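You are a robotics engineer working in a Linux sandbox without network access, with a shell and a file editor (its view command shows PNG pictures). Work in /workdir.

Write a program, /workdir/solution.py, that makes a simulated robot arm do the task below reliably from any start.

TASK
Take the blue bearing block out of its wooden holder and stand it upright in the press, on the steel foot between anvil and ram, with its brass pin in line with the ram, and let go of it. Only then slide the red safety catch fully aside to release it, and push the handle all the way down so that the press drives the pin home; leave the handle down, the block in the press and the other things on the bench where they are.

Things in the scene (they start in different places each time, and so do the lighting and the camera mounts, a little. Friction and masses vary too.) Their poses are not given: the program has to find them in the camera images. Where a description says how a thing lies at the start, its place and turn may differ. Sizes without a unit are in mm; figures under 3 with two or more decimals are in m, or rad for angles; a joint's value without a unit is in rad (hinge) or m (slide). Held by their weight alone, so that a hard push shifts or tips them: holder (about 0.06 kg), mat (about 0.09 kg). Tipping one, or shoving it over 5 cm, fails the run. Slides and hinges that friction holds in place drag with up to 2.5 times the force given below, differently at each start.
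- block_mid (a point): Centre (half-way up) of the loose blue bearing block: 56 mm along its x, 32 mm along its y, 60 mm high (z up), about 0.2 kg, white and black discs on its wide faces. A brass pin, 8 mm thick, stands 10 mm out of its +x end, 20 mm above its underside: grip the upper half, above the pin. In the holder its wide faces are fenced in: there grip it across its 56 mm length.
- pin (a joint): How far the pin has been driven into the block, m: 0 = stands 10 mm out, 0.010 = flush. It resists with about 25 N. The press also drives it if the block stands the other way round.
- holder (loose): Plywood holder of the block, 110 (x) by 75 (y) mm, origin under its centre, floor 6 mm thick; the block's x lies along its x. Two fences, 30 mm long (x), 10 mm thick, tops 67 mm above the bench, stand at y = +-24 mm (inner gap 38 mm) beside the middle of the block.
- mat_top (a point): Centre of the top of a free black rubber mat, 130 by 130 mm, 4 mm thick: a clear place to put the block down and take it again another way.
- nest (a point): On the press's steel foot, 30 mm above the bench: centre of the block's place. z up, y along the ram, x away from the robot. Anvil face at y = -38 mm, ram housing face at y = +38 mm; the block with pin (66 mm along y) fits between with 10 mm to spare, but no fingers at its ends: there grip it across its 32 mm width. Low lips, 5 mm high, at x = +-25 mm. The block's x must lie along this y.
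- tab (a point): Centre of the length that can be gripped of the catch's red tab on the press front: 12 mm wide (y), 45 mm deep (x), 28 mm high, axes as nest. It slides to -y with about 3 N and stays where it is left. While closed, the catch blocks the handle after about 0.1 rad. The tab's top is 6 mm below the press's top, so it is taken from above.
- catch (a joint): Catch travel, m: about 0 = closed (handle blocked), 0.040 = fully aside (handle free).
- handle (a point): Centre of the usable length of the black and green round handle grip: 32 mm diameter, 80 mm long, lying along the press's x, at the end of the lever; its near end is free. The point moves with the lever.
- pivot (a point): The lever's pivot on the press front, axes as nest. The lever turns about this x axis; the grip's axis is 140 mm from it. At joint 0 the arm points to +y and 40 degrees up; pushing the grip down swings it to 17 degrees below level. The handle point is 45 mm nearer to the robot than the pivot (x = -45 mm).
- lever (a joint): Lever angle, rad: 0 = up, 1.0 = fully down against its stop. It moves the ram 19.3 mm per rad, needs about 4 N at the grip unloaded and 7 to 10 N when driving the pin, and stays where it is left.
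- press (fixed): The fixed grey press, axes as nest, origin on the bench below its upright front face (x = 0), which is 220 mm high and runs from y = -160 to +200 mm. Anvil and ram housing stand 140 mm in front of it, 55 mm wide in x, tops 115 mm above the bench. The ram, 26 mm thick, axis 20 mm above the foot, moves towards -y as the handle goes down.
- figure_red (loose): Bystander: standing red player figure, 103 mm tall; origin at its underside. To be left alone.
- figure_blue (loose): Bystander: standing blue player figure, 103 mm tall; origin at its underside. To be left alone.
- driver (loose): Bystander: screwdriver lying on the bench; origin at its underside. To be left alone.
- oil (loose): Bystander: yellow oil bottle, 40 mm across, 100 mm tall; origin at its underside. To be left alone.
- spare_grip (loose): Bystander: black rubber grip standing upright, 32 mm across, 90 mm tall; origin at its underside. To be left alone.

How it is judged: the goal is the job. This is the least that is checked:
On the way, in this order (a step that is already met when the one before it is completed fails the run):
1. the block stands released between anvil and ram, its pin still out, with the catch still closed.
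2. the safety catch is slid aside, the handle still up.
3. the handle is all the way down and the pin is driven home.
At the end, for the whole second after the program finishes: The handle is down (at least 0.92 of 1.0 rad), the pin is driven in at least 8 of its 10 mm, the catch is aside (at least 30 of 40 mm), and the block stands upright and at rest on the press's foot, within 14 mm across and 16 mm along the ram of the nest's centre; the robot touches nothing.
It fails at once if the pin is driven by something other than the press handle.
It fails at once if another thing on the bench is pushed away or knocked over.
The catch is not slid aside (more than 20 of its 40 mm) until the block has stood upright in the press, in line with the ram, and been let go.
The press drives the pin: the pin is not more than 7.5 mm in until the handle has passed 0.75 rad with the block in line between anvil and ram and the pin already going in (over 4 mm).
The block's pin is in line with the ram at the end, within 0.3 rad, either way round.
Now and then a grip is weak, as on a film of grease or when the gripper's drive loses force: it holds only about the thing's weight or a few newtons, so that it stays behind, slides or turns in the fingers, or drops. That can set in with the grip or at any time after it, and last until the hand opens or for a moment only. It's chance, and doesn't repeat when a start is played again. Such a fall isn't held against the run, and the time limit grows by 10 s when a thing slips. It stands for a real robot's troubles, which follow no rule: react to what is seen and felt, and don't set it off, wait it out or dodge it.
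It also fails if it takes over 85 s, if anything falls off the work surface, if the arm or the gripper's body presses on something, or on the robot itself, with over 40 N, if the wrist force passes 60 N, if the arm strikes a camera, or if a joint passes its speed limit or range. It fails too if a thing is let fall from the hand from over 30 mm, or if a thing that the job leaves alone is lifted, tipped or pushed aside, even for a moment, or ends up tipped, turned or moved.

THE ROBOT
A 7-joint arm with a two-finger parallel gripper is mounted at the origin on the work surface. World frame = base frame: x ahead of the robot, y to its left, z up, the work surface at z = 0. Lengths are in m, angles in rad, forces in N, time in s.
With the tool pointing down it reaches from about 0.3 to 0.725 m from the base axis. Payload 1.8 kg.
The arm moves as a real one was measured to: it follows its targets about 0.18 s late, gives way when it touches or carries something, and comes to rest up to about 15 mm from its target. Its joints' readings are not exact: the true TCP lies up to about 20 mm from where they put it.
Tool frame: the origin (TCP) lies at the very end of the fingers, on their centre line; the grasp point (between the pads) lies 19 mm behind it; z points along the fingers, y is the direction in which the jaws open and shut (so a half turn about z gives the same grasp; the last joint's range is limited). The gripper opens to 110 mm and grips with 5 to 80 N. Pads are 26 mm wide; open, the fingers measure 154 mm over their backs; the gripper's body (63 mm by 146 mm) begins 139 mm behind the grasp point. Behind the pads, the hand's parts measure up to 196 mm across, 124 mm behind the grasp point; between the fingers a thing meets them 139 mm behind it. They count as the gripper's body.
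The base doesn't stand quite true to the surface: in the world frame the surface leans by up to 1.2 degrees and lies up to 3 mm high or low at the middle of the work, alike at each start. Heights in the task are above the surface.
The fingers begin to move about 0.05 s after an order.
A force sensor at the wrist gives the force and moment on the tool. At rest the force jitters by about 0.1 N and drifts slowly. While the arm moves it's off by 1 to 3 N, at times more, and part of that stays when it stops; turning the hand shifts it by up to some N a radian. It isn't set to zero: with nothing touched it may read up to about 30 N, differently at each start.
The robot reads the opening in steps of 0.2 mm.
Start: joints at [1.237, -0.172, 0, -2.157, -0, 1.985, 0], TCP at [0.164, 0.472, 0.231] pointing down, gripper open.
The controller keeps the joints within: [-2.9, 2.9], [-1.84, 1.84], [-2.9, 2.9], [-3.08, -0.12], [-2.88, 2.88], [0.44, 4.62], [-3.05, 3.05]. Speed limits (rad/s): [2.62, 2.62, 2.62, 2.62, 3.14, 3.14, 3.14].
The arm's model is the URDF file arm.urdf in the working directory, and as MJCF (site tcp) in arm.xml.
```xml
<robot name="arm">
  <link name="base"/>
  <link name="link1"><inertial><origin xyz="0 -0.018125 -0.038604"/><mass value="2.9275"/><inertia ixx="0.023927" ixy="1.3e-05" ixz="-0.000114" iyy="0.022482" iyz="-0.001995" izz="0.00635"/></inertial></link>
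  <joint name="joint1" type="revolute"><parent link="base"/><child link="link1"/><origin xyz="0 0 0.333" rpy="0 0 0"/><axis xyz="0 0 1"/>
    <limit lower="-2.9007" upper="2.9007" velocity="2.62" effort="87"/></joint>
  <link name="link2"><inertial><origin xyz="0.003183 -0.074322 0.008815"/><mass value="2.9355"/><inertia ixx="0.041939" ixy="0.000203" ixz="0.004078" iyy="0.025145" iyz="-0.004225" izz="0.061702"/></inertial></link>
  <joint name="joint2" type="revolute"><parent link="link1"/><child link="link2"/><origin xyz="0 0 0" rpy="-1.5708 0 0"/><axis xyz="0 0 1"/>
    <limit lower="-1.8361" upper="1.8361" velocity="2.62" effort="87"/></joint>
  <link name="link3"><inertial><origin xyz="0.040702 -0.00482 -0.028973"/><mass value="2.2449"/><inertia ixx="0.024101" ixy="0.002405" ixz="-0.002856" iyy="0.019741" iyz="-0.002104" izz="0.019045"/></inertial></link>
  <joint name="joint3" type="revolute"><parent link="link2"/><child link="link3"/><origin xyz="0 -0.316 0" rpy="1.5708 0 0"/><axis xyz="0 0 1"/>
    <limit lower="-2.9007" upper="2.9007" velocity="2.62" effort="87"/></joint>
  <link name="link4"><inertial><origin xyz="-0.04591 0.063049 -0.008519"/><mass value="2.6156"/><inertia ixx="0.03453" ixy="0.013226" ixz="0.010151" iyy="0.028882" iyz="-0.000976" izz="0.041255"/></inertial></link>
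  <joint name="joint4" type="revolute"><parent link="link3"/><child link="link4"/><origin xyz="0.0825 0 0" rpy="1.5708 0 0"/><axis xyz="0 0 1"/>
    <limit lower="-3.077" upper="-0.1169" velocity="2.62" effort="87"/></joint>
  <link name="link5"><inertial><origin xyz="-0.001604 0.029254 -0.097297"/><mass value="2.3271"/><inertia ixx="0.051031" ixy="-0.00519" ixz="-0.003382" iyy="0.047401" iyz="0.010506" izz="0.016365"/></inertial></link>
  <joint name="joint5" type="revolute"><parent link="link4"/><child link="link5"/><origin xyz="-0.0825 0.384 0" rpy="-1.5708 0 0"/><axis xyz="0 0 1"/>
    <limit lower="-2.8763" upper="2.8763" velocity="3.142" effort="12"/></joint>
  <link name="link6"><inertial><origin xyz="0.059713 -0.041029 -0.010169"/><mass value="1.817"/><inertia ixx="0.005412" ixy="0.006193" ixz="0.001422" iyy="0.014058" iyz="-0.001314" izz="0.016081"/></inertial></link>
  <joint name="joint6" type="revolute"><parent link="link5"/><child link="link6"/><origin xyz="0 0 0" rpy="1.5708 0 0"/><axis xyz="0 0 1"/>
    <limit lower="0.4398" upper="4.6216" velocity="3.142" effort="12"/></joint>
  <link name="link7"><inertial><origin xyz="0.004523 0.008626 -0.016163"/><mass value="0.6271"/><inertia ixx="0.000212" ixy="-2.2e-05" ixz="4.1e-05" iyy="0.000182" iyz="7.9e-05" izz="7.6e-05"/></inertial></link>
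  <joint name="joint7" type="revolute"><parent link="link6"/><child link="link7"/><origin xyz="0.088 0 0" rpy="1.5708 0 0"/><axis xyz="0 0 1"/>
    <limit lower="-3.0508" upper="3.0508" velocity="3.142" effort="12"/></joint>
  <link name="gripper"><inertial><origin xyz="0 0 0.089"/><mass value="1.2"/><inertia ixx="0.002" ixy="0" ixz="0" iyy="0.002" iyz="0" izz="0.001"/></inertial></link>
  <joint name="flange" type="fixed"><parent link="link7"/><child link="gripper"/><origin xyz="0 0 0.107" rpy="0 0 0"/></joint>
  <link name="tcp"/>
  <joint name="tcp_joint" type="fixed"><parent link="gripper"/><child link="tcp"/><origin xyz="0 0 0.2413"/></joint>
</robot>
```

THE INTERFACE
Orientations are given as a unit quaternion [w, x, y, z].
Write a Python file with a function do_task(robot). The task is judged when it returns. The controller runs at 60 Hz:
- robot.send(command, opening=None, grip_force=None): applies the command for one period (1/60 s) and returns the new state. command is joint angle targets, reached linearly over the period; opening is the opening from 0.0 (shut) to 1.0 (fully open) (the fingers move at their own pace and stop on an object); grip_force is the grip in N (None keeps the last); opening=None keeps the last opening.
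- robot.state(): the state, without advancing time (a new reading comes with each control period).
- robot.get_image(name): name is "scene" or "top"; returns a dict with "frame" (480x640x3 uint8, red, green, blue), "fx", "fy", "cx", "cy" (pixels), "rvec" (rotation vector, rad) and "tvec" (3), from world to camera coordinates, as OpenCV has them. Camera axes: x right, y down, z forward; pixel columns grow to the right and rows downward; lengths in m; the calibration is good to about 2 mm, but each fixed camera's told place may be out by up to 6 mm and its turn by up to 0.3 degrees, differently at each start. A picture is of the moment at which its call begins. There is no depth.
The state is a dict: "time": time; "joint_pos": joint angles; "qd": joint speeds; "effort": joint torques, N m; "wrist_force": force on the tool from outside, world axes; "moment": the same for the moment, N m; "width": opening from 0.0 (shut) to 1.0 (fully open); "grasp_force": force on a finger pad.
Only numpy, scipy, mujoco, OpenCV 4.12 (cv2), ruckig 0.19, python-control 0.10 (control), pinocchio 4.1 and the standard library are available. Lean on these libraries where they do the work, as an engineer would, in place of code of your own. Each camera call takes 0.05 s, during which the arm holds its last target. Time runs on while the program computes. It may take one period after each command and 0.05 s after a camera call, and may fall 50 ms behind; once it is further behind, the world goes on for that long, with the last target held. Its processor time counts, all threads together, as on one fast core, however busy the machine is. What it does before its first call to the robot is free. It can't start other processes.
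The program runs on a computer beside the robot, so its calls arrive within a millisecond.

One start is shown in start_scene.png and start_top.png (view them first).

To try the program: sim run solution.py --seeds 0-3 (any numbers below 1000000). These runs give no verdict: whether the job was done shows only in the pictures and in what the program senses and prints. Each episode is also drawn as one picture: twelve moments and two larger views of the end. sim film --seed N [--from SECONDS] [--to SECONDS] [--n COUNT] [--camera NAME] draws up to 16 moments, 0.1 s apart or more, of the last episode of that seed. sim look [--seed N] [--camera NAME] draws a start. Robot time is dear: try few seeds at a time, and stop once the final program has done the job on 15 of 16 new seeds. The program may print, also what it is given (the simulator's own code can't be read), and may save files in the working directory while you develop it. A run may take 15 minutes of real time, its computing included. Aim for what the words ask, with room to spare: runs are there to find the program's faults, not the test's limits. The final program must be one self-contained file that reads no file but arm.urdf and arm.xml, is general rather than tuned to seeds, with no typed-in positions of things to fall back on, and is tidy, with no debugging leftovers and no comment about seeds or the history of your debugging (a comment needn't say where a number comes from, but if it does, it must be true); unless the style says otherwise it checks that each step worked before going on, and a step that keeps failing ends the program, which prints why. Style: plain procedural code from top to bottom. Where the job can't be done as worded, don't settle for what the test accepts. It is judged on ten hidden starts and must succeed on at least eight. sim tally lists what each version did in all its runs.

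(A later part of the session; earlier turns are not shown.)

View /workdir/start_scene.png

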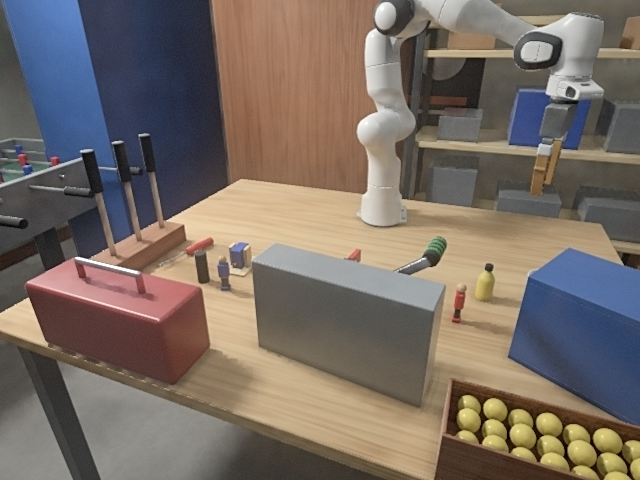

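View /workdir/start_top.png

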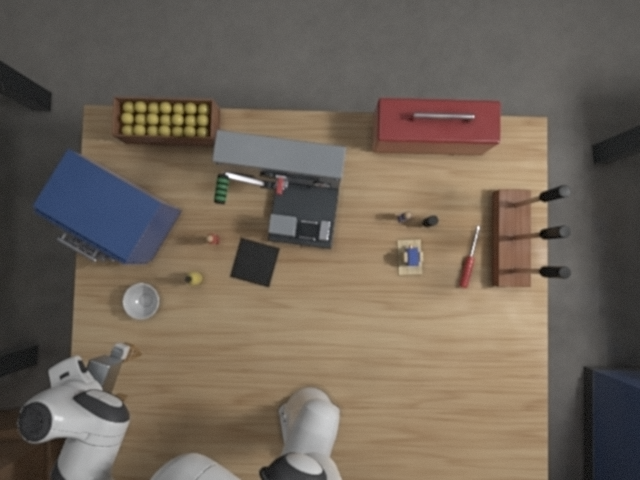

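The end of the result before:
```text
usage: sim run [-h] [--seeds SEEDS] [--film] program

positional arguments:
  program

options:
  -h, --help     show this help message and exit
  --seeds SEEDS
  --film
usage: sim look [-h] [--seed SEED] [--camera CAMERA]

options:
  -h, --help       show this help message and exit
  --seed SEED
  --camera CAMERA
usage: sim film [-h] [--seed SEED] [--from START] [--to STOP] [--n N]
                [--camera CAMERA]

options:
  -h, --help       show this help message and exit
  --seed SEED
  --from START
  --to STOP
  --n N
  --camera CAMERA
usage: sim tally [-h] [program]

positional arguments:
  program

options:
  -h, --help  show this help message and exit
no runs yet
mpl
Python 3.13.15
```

```bash
cd /workdir; sim look --seed 1; sim look --seed 2 --camera top; ls pics; mkdir -p data; cat > grab.py <<'E'
import pickle,glob,os,time
def do_task(robot):
    d={'state':robot.state()}
    for n in ('top','scene'):
        d[n]=[robot.get_image(n) for _ in range(4)]
    f='data/s_%d.pkl'%(time.time_ns())
    pickle.dump(d,open(f,'wb'))
    print(f)
    for n in ('top','scene'): print({k:v for k,v in d[n][0].items() if k!='frame'})
    print(d['state'])
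E
time sim run grab.py --seeds 0-1
```

```text
picture: /workdir/pics/look_1.png
picture: /workdir/pics/look_2.png
look_1.png
look_2.png
seed 0: ran (1.7 s)
  peaks (forces smoothed over 0.04 s; joint_speed as a share of its limit): {'wrist_N': 0.07, 'joint_speed': 0.0}
  printed:
    data/s_1799214387476208324.pkl
    {'fx': 476.8302877389742, 'fy': 476.8302877389742, 'cx': 325.4588654633217, 'cy': 236.71016651455633, 'rvec': array([ 2.17722387, -2.1932699 ,  0.07950559]), 'tvec': array([-0.04624413,  0.54867439,  1.4639636 ])}
    {'fx': 407.2057243581879, 'fy': 407.2057243581879, 'cx': 314.2464885410448, 'cy': 236.81451403159485, 'rvec': array([ 1.30712354,  1.89324046, -1.10586465]), 'tvec': array([ 0.21665651, -0.10465538,  1.51623796])}
    {'time': 0.0, 'joint_pos': array([ 1.23693939e+00, -1.72511765e-01, -7.79272308e-05, -2.15570929e+00,
            5.40686104e-08,  1.98489318e+00,  1.54001525e-05]), 'qd': array([-0.00373181, -0.00074435, -0.0026333 ,  0.00053505,  0.00194426,
            0.00502101,  0.00049243]), 'effort': array([  0.210824  , -27.01676436,   0.08937954,  24.83399101,
             0.76865125,   2.56847238,   0.16208268]), 'wrist_force': array([  3.30894542,   6.1925528 , -10.3618572 ]), 'moment': array([ 0.1557339 , -0.20664227, -0.07590152]), 'grasp_force': 0.0, 'width': 1.0005067873303166}
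seed 1: ran (1.7 s)
  peaks (forces smoothed over 0.04 s; joint_speed as a share of its limit): {'wrist_N': 0.07, 'joint_speed': 0.0}
  printed:
    data/s_1799214386915974653.pkl
    {'fx': 476.8302877389742, 'fy': 476.8302877389742, 'cx': 325.4588654633217, 'cy': 236.71016651455633, 'rvec': array([ 2.15756037, -2.20243333,  0.08422754]), 'tvec': array([-0.02549335,  0.54285359,  1.48296624])}
    {'fx': 407.2057243581879, 'fy': 407.2057243581879, 'cx': 314.2464885410448, 'cy': 236.81451403159485, 'rvec': array([ 1.31993828,  1.84680692, -1.10940087]), 'tvec': array([ 0.19647138, -0.10172744,  1.50291801])}
    {'time': 0.0, 'joint_pos': array([ 1.23694922e+00, -1.72502763e-01, -9.16258661e-05, -2.15571906e+00,
            2.82886214e-06,  1.98491916e+00, -4.01514191e-06]), 'qd': array([-0.00321323,  0.00057266,  0.00413263,  0.00360296,  0.00238941,
            0.00232915,  0.00150843]), 'effort': array([  0.21475325, -26.98752703,   0.10343499,  24.86879479,
             0.79469549,   2.57970157,   0.1616249 ]), 'wrist_force': array([ 0.87596934, -6.02278134, -2.67516222]), 'moment': array([-0.0658632 ,  0.01038641, -0.06403802]), 'grasp_force': 0.0, 'width': 1.0005067873303166}
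2 run

real	0m3.101s
user	0m0.018s
sys	0m0.009s
```

```bash
cd /workdir; sed -i '/print({k/d;/print(d\[/d' grab.py; rm data/*; sim run grab.py --seeds 0-23 > g.log; python3 - <<'E'
import re,os
t=open('g.log').read()
for s,f in re.findall(r'seed (\d+):.*?(data/s_\d+.pkl)',t,re.S): os.rename(f,'data/start%s.pkl'%s)
import pickle,cv2,numpy as np
ims=[];ims2=[]
for s in range(24):
    d=pickle.load(open(f'data/start{s}.pkl','rb'))
    a=np.mean([i['frame'] for i in d['top']],0).astype('uint8')
    ims.append(a[90:370,130:510]);ims2.append(d['scene'][0]['frame'][160:440,150:530])
    if s<3:
      for n in('top','scene'):
        R=cv2.Rodrigues(d[n][0]['rvec'])[0];print(n,-R.T@d[n][0]['tvec'],np.std([i['frame'].astype(float) for i in d[n]],0).mean())
for nm,I in(('t',ims),('s',ims2)):
  cv2.imwrite(f'pics/m{nm}.png',np.vstack([np.hstack(I[i*4:i*4+4]) for i in range(4)])[...,::-1])
E
```

View /workdir/pics/mt.png

View /workdir/pics/ms.png

View /workdir/pics/look_1.png

```text
top [ 0.44184705 -0.0485373   1.49959556] 1.2683426482049804
scene [1.36448223 0.2765673  0.64696917] 1.343885250514865
top [ 0.42326284 -0.03830194  1.52115427] 1.2949665700347335
scene [1.36800624 0.25292857 0.61016234] 1.4105769896601896
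top [ 0.43446892 -0.02183337  1.52814577] 1.3476944679081908
scene [1.38332376 0.28412414 0.63198802] 1.425705567278827
```

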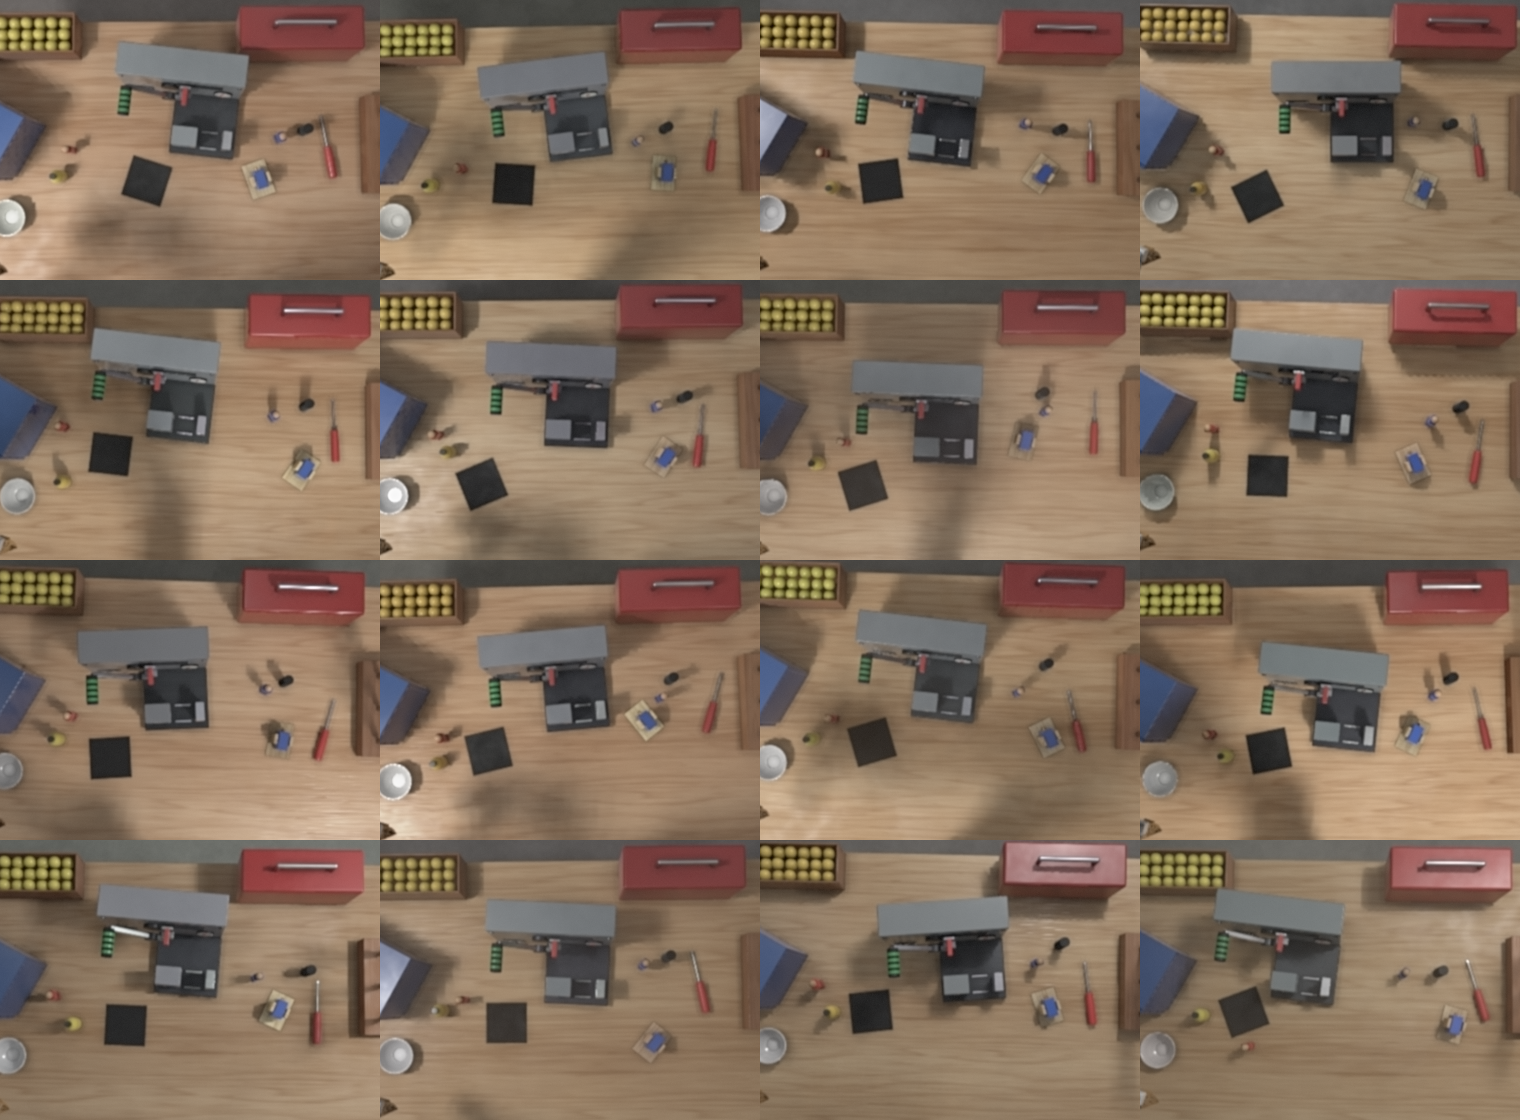

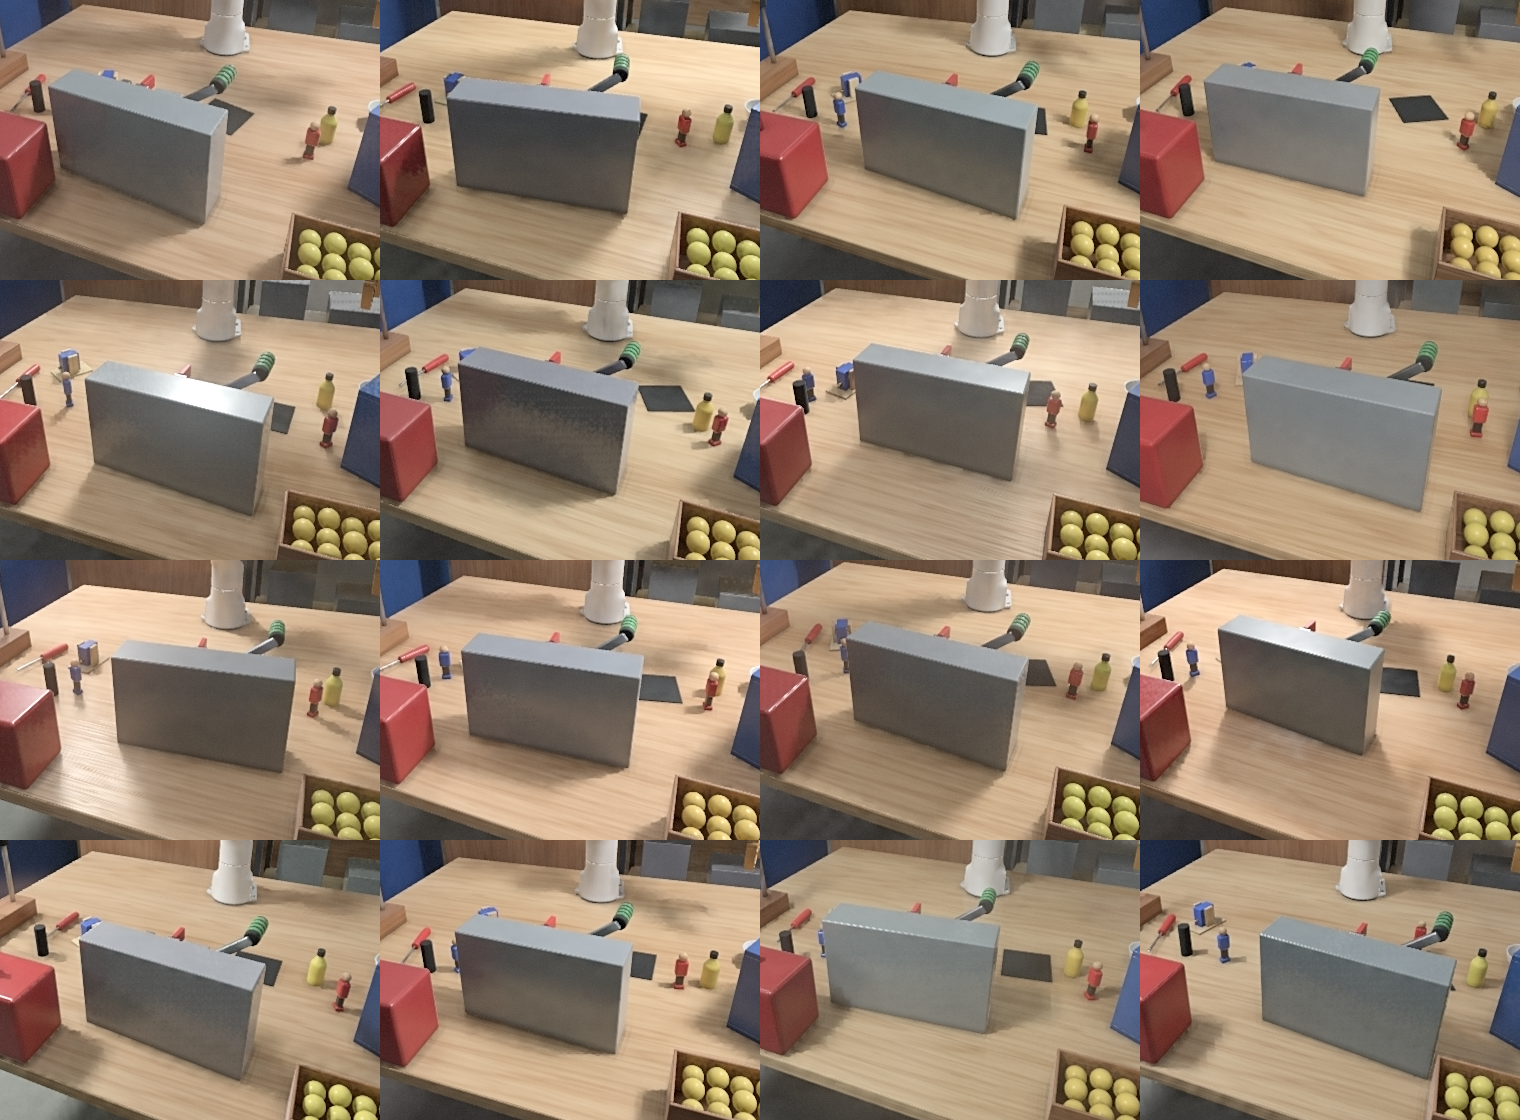

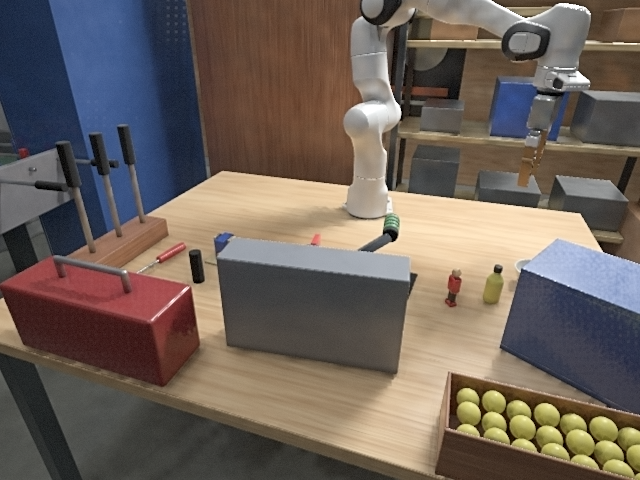

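```bash
cd /workdir; cat > u.py <<'E'
import pickle,cv2,numpy as np
def load(s):
    d=pickle.load(open(f'data/start{s}.pkl','rb'));o={}
    for n in('top','scene'):
        c=dict(d[n][0]);c['frame']=np.mean([i['frame'] for i in d[n]],0).astype('float32');o[n]=c
    o['q']=d['state']['joint_pos']
    return o
def zoom(a,x0,y0,w,h,k,g=1.0):
    a=a[y0:y0+h,x0:x0+w].astype('float32')
    a=255*(a/255)**g
    return np.clip(cv2.resize(a,None,fx=k,fy=k,interpolation=cv2.INTER_CUBIC),0,255).astype('uint8')
def save(n,a): cv2.imwrite('pics/'+n+'.png',a[...,::-1])
E
python3 - <<'E'
from u import *
a=load(0);b=load(5)
save('z',np.vstack([np.hstack([zoom(a['top']['frame'],235,125,180,135,5,.7),zoom(b['top']['frame'],225,140,180,135,5,.7)]),
np.hstack([zoom(a['top']['frame'],360,245,60,45,15,.9),zoom(a['scene']['frame'],440,70,180,135,5,.9)])]))
E
sim look --seed 0 --camera foo
```

View /workdir/pics/z.png

```text
refused: cameras: scene, top
```

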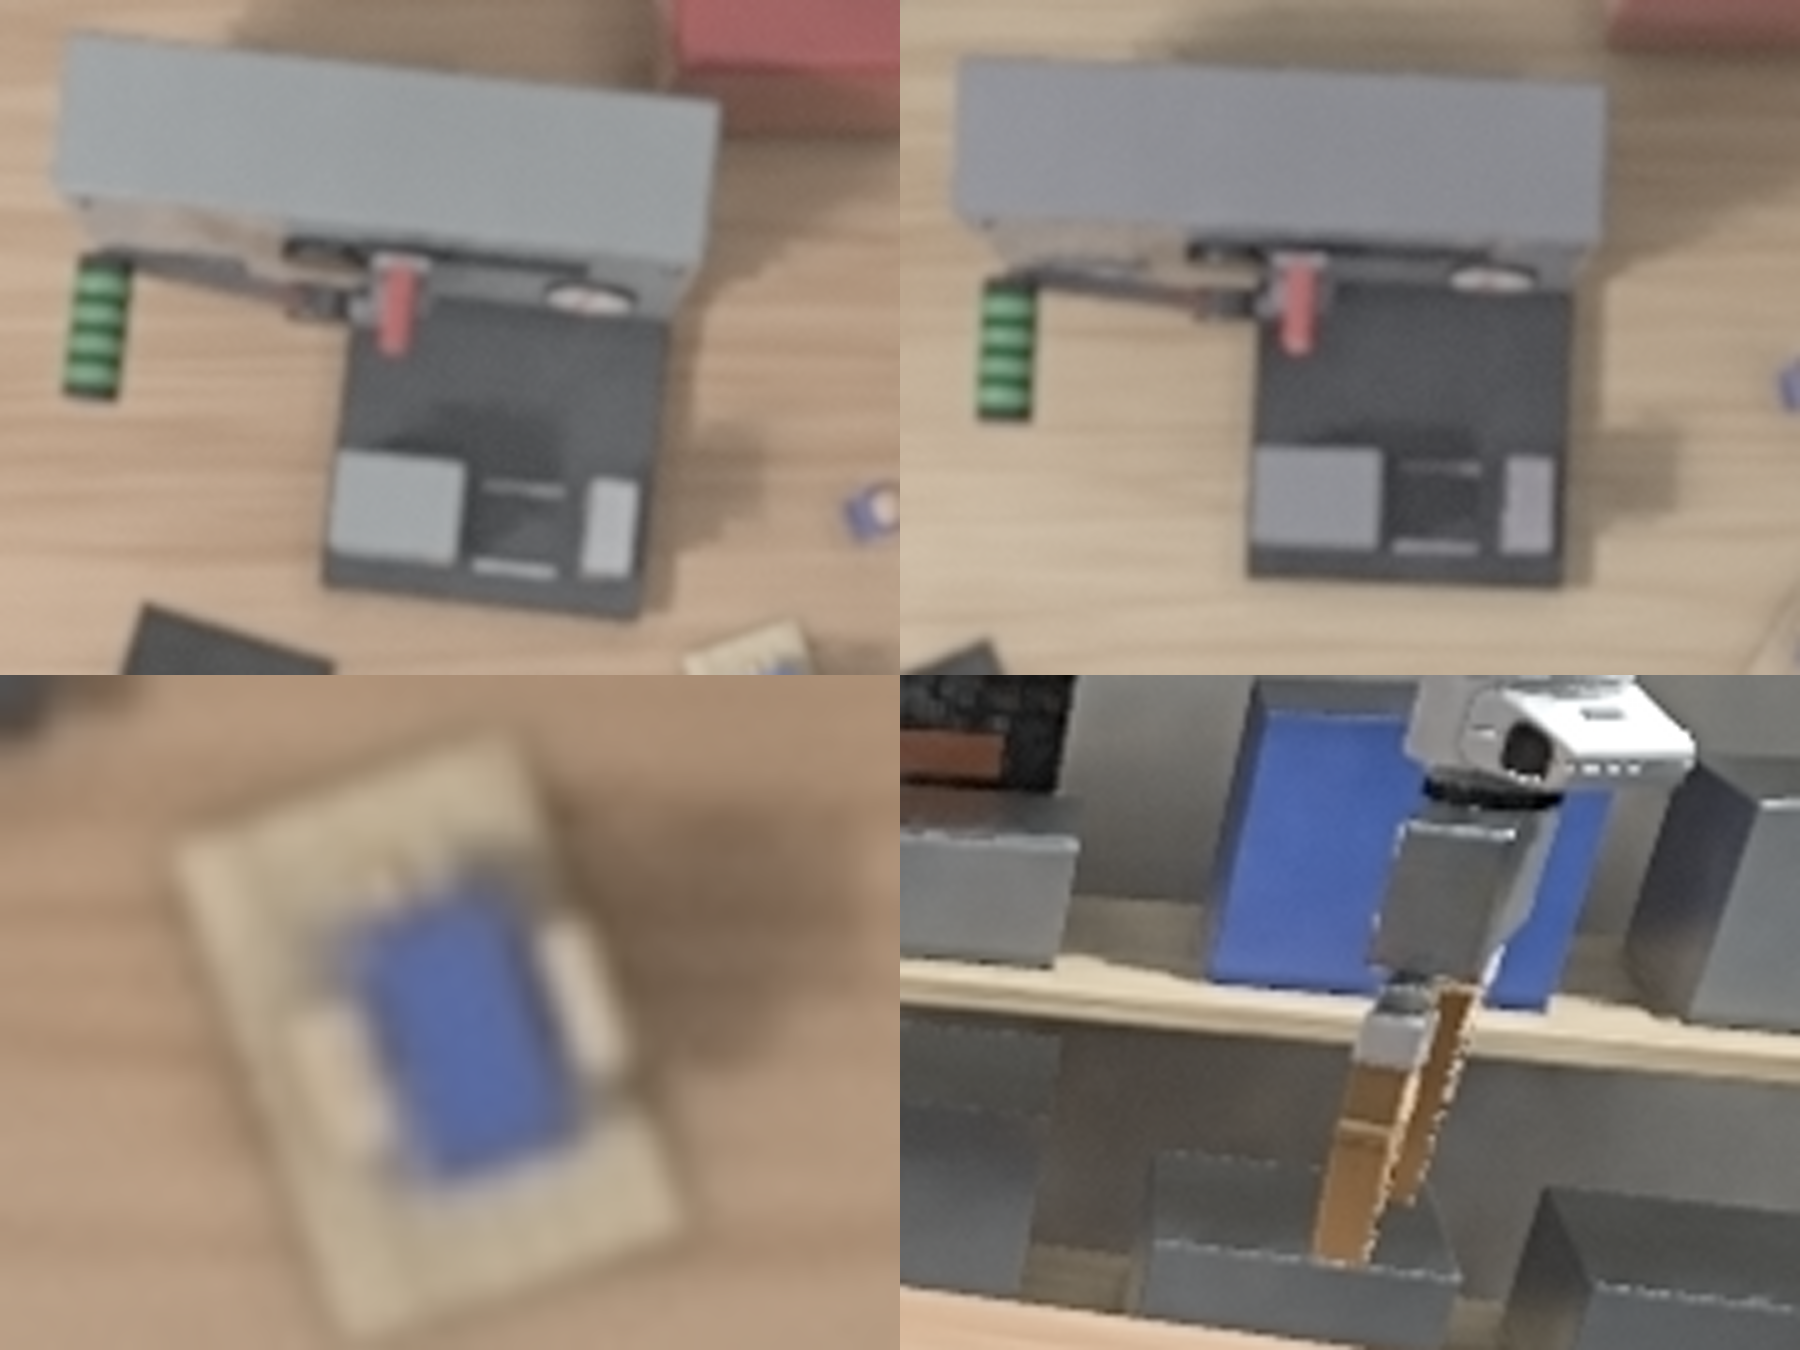

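```bash
cd /workdir; cat > exp1.py <<'E'
import pickle,time,numpy as np,mujoco
from scipy.spatial.transform import Rotation as Rot
M=mujoco.MjModel.from_xml_path('arm.xml');D=mujoco.MjData(M)
def fk(q):
    D.qpos[:]=q;mujoco.mj_kinematics(M,D);mujoco.mj_comPos(M,D)
    J=np.zeros((6,7));mujoco.mj_jacSite(M,D,J[:3],J[3:],0)
    return D.site_xpos[0].copy(),D.site_xmat[0].reshape(3,3).copy(),J
def ik(p,R,q):
    q=q.copy()
    for _ in range(100):
        a,B,J=fk(q);e=np.r_[p-a,Rot.from_matrix(R@B.T).as_rotvec(),-q[2]]
        dq=np.linalg.solve(np.vstack([J,np.eye(7)[2]]),e);q+=dq*min(1,.2/(abs(dq).max()+1e-12))
        if abs(dq).max()<1e-6:break
    return q
def down(yaw,tilt=(0,0,0)): return (Rot.from_rotvec(tilt)*Rot.from_euler('z',yaw)*Rot.from_euler('x',np.pi)).as_matrix()
P=[((.42,.25,.2),0,(0,-.7,0),.6),((.42,.25,.2),0,(0,0,0),.6),((.42,.1,.2),1.57,(.7,0,0),.6),((.5,0,.3),0,(0,-.8,0),.6),((.5,0,.3),0,(0,-.8,0),0),((.65,0,.35),0,(0,0,0),1),((.65,0,.35),0,(0,0,0),0),((.65,0,.35),-1.57,(0,0,0),.6),
((.5,0,.25),-1.57,(0,0,0),.6),((.45,-.3,.2),0,(0,-.7,0),.6),((.45,-.3,.2),-1.57,(.6,0,0),.6),((.45,-.3,.2),-1.57,(0,0,0),1),((.45,-.3,.2),0,(0,0,0),1),((.45,-.3,.2),-.6,(-.4,-.6,0),.6),((.7,0,.6),0,(0,-1.4,0),.6)]
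def do_task(robot):
    s=robot.state();q=s['joint_pos'].copy();log=[];obs=[]
    def snap(): obs.append(dict(state=robot.state(),top=robot.get_image('top'),scene=robot.get_image('scene')))
    snap()
    for p,y,t,o in P:
        g=ik(np.array(p),down(y,t),q);T=max(.8,abs(g-q).max()*1.1);n=int(T*60)
        for i in range(n+45):
            u=min(1,(i+1)/n);u=u**3*(10-15*u+6*u*u);c=q+(g-q)*u
            s=robot.send(c,opening=o);log.append((c,s))
        q=g;snap();print(np.round(g,2),np.round((fk(s['joint_pos'])[0]-p)*1e3,1),np.round(s['wrist_force'],1))
    pickle.dump((log,obs),open('data/exp1.pkl','wb'))
E
time sim run exp1.py --seeds 0; python3 - <<'E'
from u import *
log,obs=pickle.load(open('data/exp1.pkl','rb'))
from exp1 import fk
rows=[]
for o in obs[1:]:
    p,R,_=fk(o['state']['joint_pos']);r=[]
    for n in('top','scene'):
        c=o[n];X=cv2.Rodrigues(c['rvec'])[0]@(p-R[:,2]*.07)+c['tvec'];u=int(c['fx']*X[0]/X[2]+c['cx']);v=int(c['fx']*X[1]/X[2]+c['cy'])
        f=np.pad(c['frame'],((100,100),(100,100),(0,0)))
        r.append(zoom(f,u+45,v+45,110,110,3))
    rows.append(np.hstack(r))
save('z',np.vstack([np.hstack(rows[i*3:i*3+3]) for i in range(5)]))
import matplotlib.pyplot as plt
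t=np.array([s['time'] for c,s in log]);c=np.array([c for c,s in log]);q=np.array([s['joint_pos'] for c,s in log])
f,a=plt.subplots(9,figsize=(16,14))
for j in range(7):a[j].plot(t,np.interp(t-.18,t,c[:,j])-q[:,j]);a[j].plot(t,np.gradient(c[:,j],t)*.02);a[j].grid()
a[7].plot(t,[s['wrist_force'] for c,s in log]);a[8].plot(t,[s['width'] for c,s in log]);plt.tight_layout();plt.savefig('pics/p.png')
E
```

View /workdir/pics/z.png

View /workdir/pics/p.png

```text
seed 0: ran (38.98 s, 0.06 s of it while the program computed)
  peaks (forces smoothed over 0.04 s; joint_speed as a share of its limit): {'wrist_N': 6.53, 'joint_speed': 0.58}
  printed:
    [ 0.7  -0.56  0.   -2.82 -0.99  2.62  1.5 ] [ 3.3  2.5 -4.9] [ 4.6  4.7 -9.5]
    [ 0.54 -0.18  0.   -2.25 -0.    2.07  0.54] [ 3.  -4.3 -2. ] [  5.1   4.7 -10.5]
    [-0.24 -0.26  0.   -2.46  0.72  1.91 -2.17] [ 6.4 -5.6 -4.3] [ 3.1  6.3 -9.1]
    [-0.   -0.85  0.   -2.96  0.    2.9  -0.  ] [ 5.4 -4.8 -3.9] [ 4.2  4.5 -9.2]
    [-0.   -0.85  0.   -2.96  0.    2.9  -0.  ] [ 5.4 -4.8 -3.9] [ 4.5  4.4 -9.2]
    [ 0.    0.33  0.   -1.21 -0.    1.54 -0.  ] [-1.4  2.7 -1. ] [  5.3   4.5 -10.7]
    [ 0.    0.33  0.   -1.21 -0.    1.54 -0.  ] [-1.4  2.6 -1.2] [  5.2   4.7 -10.8]
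    [ 0.    0.33  0.   -1.21 -0.    1.54  1.57] [-2.4  2.3 -1.6] [  3.2   2.3 -10.2]
    [-0.   -0.18  0.   -2.12 -0.    1.94  1.57] [5.5 2.  1.2] [  3.2   2.1 -10.1]
    [-0.75 -0.36  0.   -2.65  1.03  2.6  -1.58] [ 5.1 -1.  -3.8] [ 4.7  4.4 -8.7]
    [-0.84  0.42  0.   -1.52  0.39  1.48  0.67] [3.2 4.5 0.3] [  3.2   2.6 -11.8]
    [-0.59 -0.03  0.   -2.07 -0.    2.05  0.98] [6.  3.5 1.3] [  3.3   2.  -10.3]
    [-0.59 -0.03  0.   -2.07 -0.    2.05 -0.59] [5.7 1.8 1.5] [  5.3   4.7 -10.4]
    [-0.59 -0.43  0.   -2.91 -0.    3.2   0.01] [ 4.1 -2.5 -5.4] [ 4.6  3.3 -9.1]
    [ 0.   -0.38  0.   -2.38  0.    3.4  -0.  ] [-1.7 -1.9 -7.3] [ 3.5  4.2 -8. ]
seed 0 drawn, picture: /workdir/pics/film_27_0.png
1 run

real	0m21.834s
user	0m0.026s
sys	0m0.004s
```

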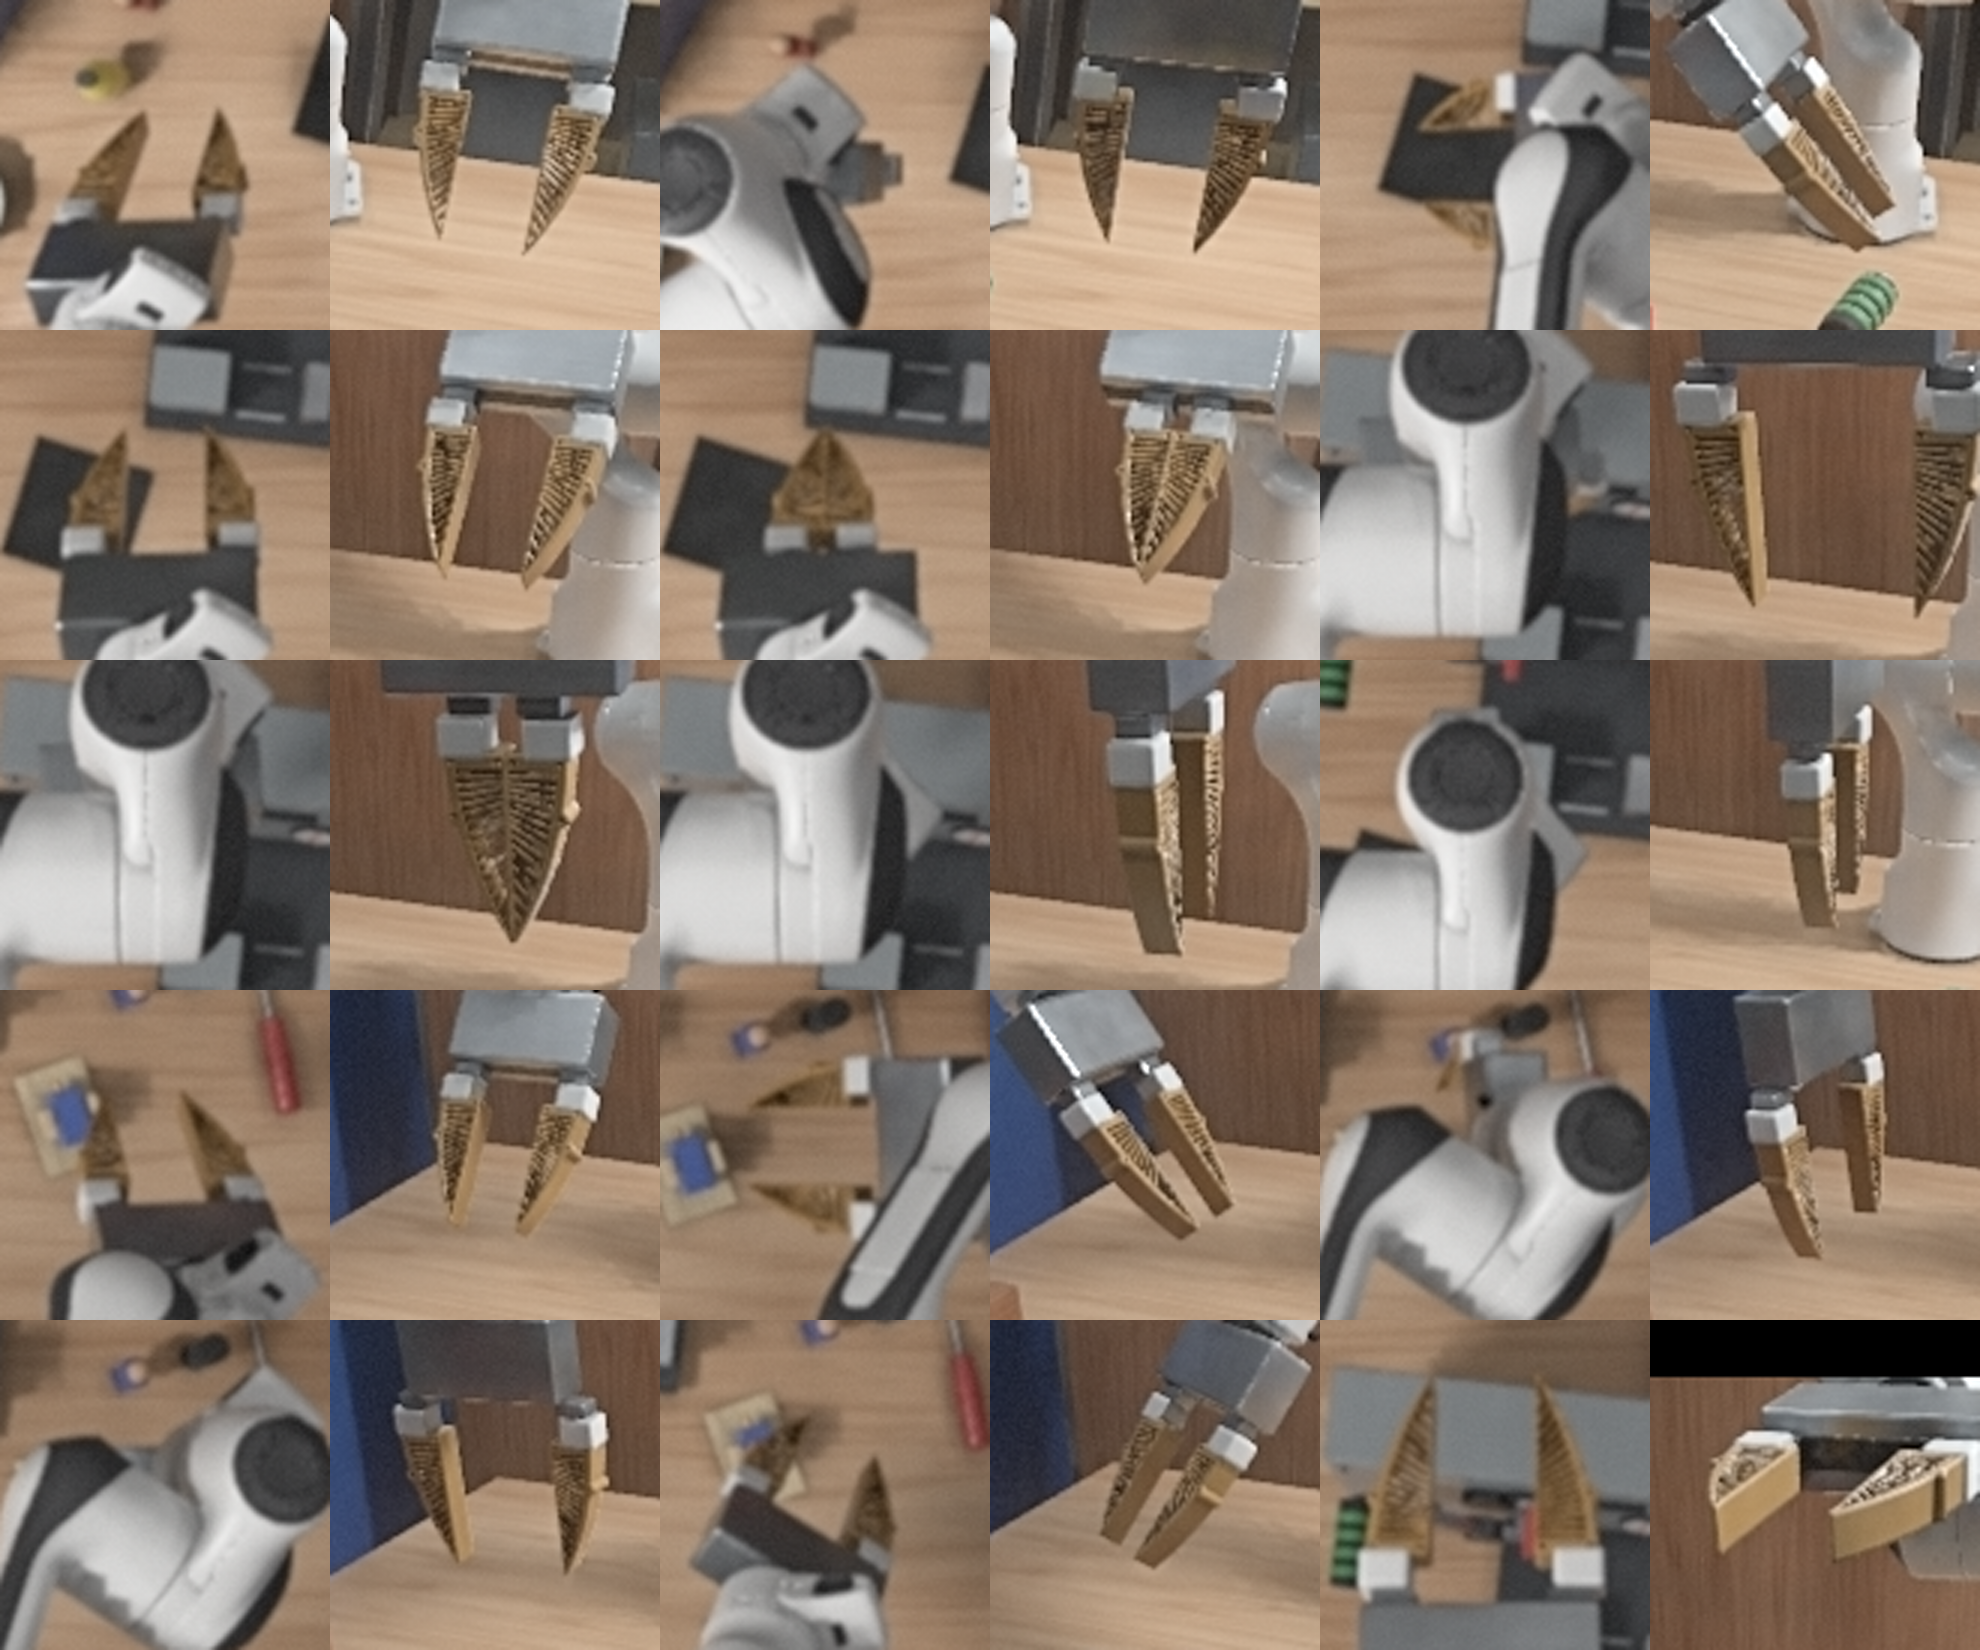

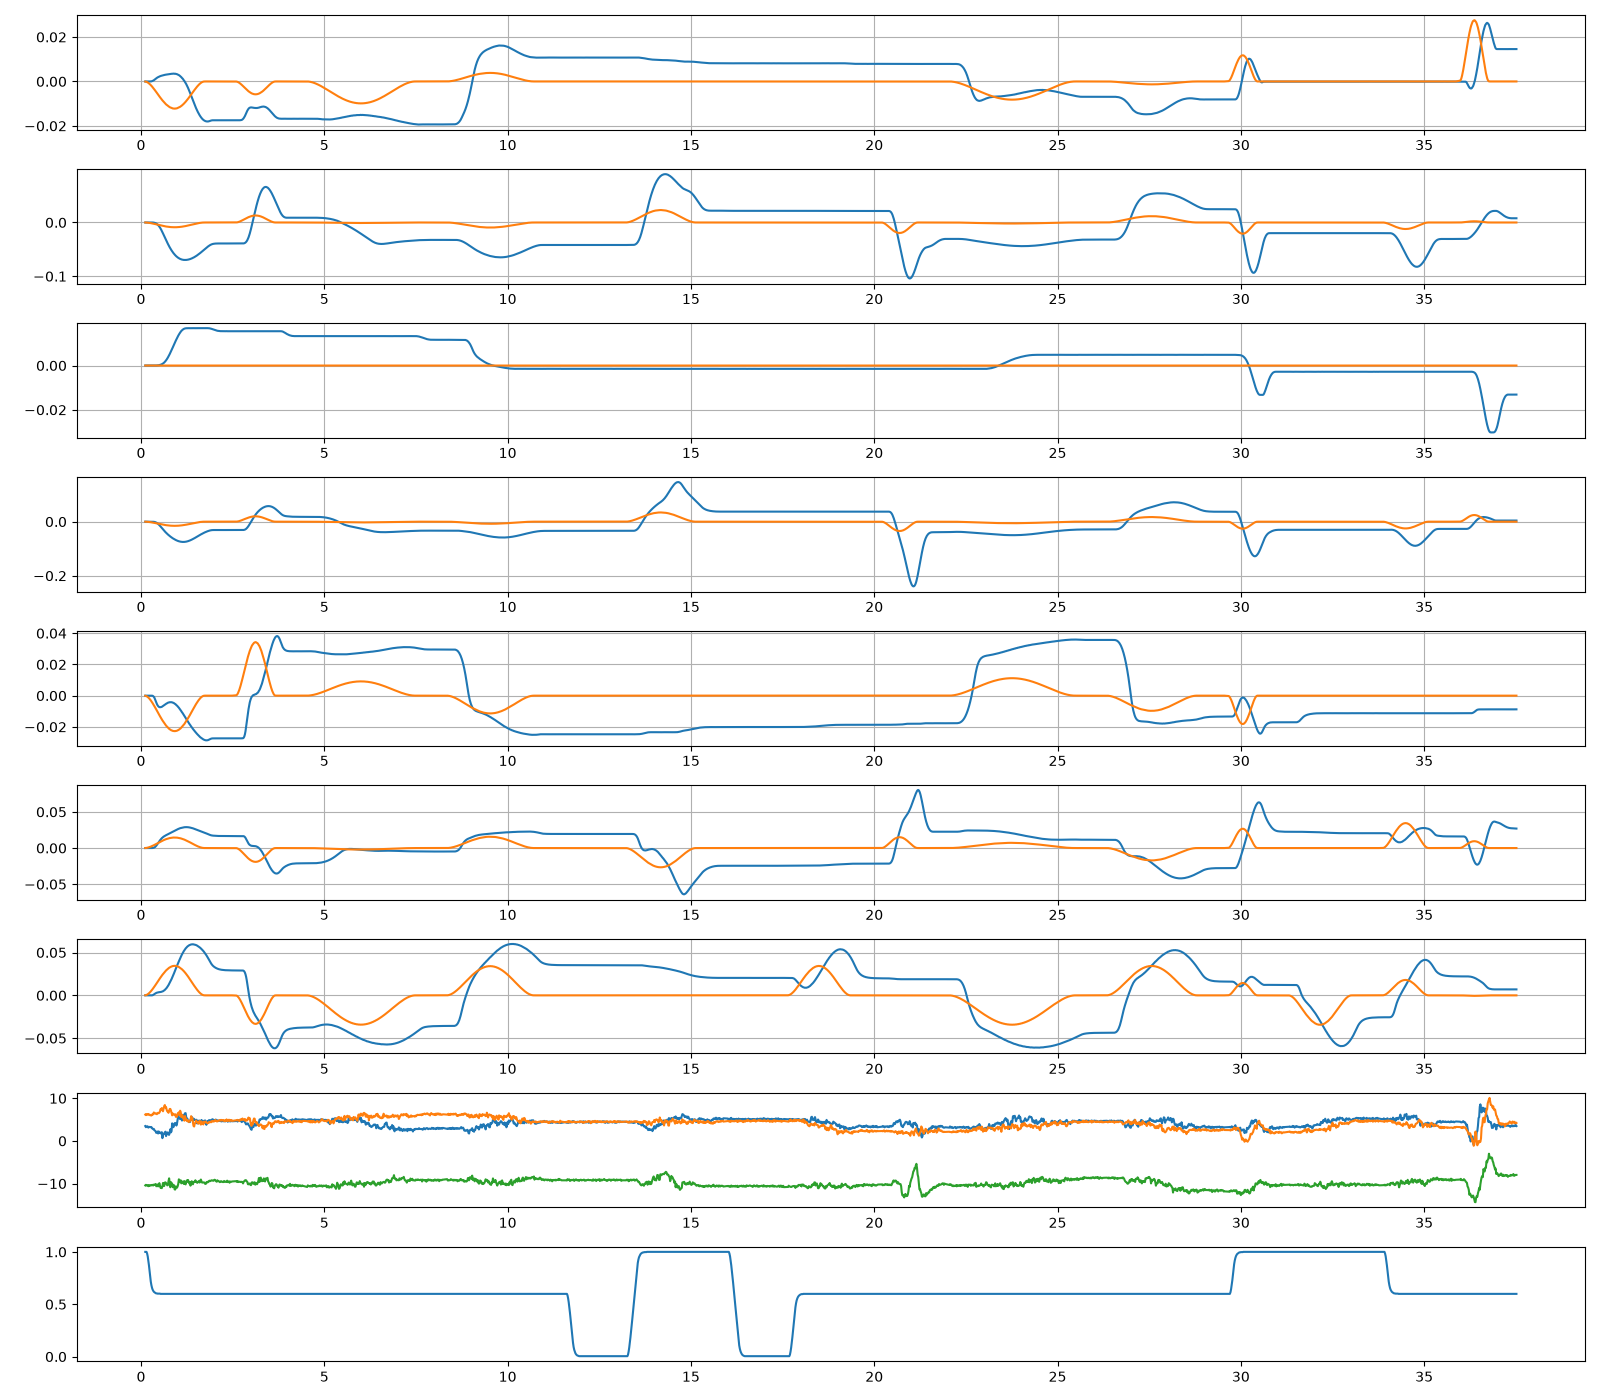

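```bash
cd /workdir; cat > ident.py <<'E'
from u import *
from exp1 import *
from scipy.signal import savgol_filter as sg, lfilter
log,obs=pickle.load(open('data/exp1.pkl','rb'))
t=np.array([s['time'] for c,s in log]);g=lambda k:np.array([s[k] for c,s in log])
tt=np.arange(t[0],t[-1],1/60);I=lambda a,d=0:np.array([np.interp(tt-d,t,x) for x in a.T]).T
c0=np.array([c for c,s in log]);q=I(g('joint_pos'));v=I(g('qd'));ef=I(g('effort'));acc=sg(q,9,3,deriv=2,delta=1/60,axis=0);v=sg(q,5,3,deriv=1,delta=1/60,axis=0)
Js=[];G=[];ID=[]
M.opt.disableflags|=1
for a,b,c in zip(q,v,acc):
    Js.append(fk(a)[2]);D.qvel[:]=b;D.qacc[:]=c;mujoco.mj_inverse(M,D);G.append(D.qfrc_bias.copy());ID.append(D.qfrc_inverse.copy())
Js=np.array(Js);G=np.array(G);ID=np.array(ID)
def cols(e): return [e*np.eye(7)[j] for j in range(7)]+[np.einsum('nij,nik,nk->nj',Js[:,s],Js[:,s],e) for s in(slice(0,3),slice(3,6))]
np.set_printoptions(precision=2,suppress=True,linewidth=180)
for d in(0,.008,.017,.025,.033,.05,.07,.1):
    A=np.stack(cols(I(c0,d)-q)+cols(-v),-1).reshape(-1,18);y=(ef-G).ravel()
    x=np.linalg.lstsq(A,y)[0];print(d,np.std((A@x-y)).round(3),x)
import matplotlib.pyplot as plt
f,a=plt.subplots(2,4,figsize=(16,8))
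for j in range(7):a.flat[j].plot(v[:,j],(ef-ID)[:,j],'.',ms=2);a.flat[j].grid()
plt.savefig('pics/p.png')
print(q[700:780].std(0)*1e3)
E
python3 ident.py
```

View /workdir/pics/p.png

```text
0 0.547 [ 48.22  50.97  47.56  16.83  36.09  27.18  17.51 116.16 -11.14   9.2   11.75   0.66   4.17   6.21   4.39   3.11  16.42  -2.02]
0.008 0.533 [ 50.99  52.53  47.03  17.53  37.31  28.84  18.49 122.9  -11.63   9.38  11.78   1.07   4.32   6.18   4.47   3.17  16.7   -2.02]
0.017 0.519 [ 54.14  54.25  46.33  18.25  38.55  30.7   19.57 131.06 -12.18   9.54  11.77   1.54   4.45   6.11   4.54   3.22  17.02  -2.02]
0.025 0.509 [ 56.67  55.66  45.67  18.81  39.42  32.19  20.42 138.44 -12.64   9.58  11.71   1.93   4.54   5.98   4.53   3.22  17.2   -2.  ]
0.033 0.502 [ 59.07  57.    44.95  19.28  40.14  33.59  21.2  146.19 -13.1    9.55  11.6    2.32   4.61   5.81   4.49   3.2   17.35  -1.98]
0.05 0.499 [ 62.85  59.47  43.38  19.89  40.99  35.92  22.43 162.39 -13.99   9.14  11.21   3.08   4.61   5.29   4.2    3.03  17.3   -1.89]
0.07 0.516 [ 64.34  61.71  41.77  19.88  41.07  37.48  23.12 178.97 -14.92   8.06  10.51   3.84   4.39   4.49   3.61   2.68  16.38  -1.73]
0.1 0.577 [ 60.07  63.76  40.78  18.53  40.1   37.66  22.99 191.33 -15.94   5.59   9.14   4.61   3.66   3.14   2.43   1.97  12.94  -1.4 ]
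[0.01 0.01 0.01 0.01 0.01 0.01 0.01]
```

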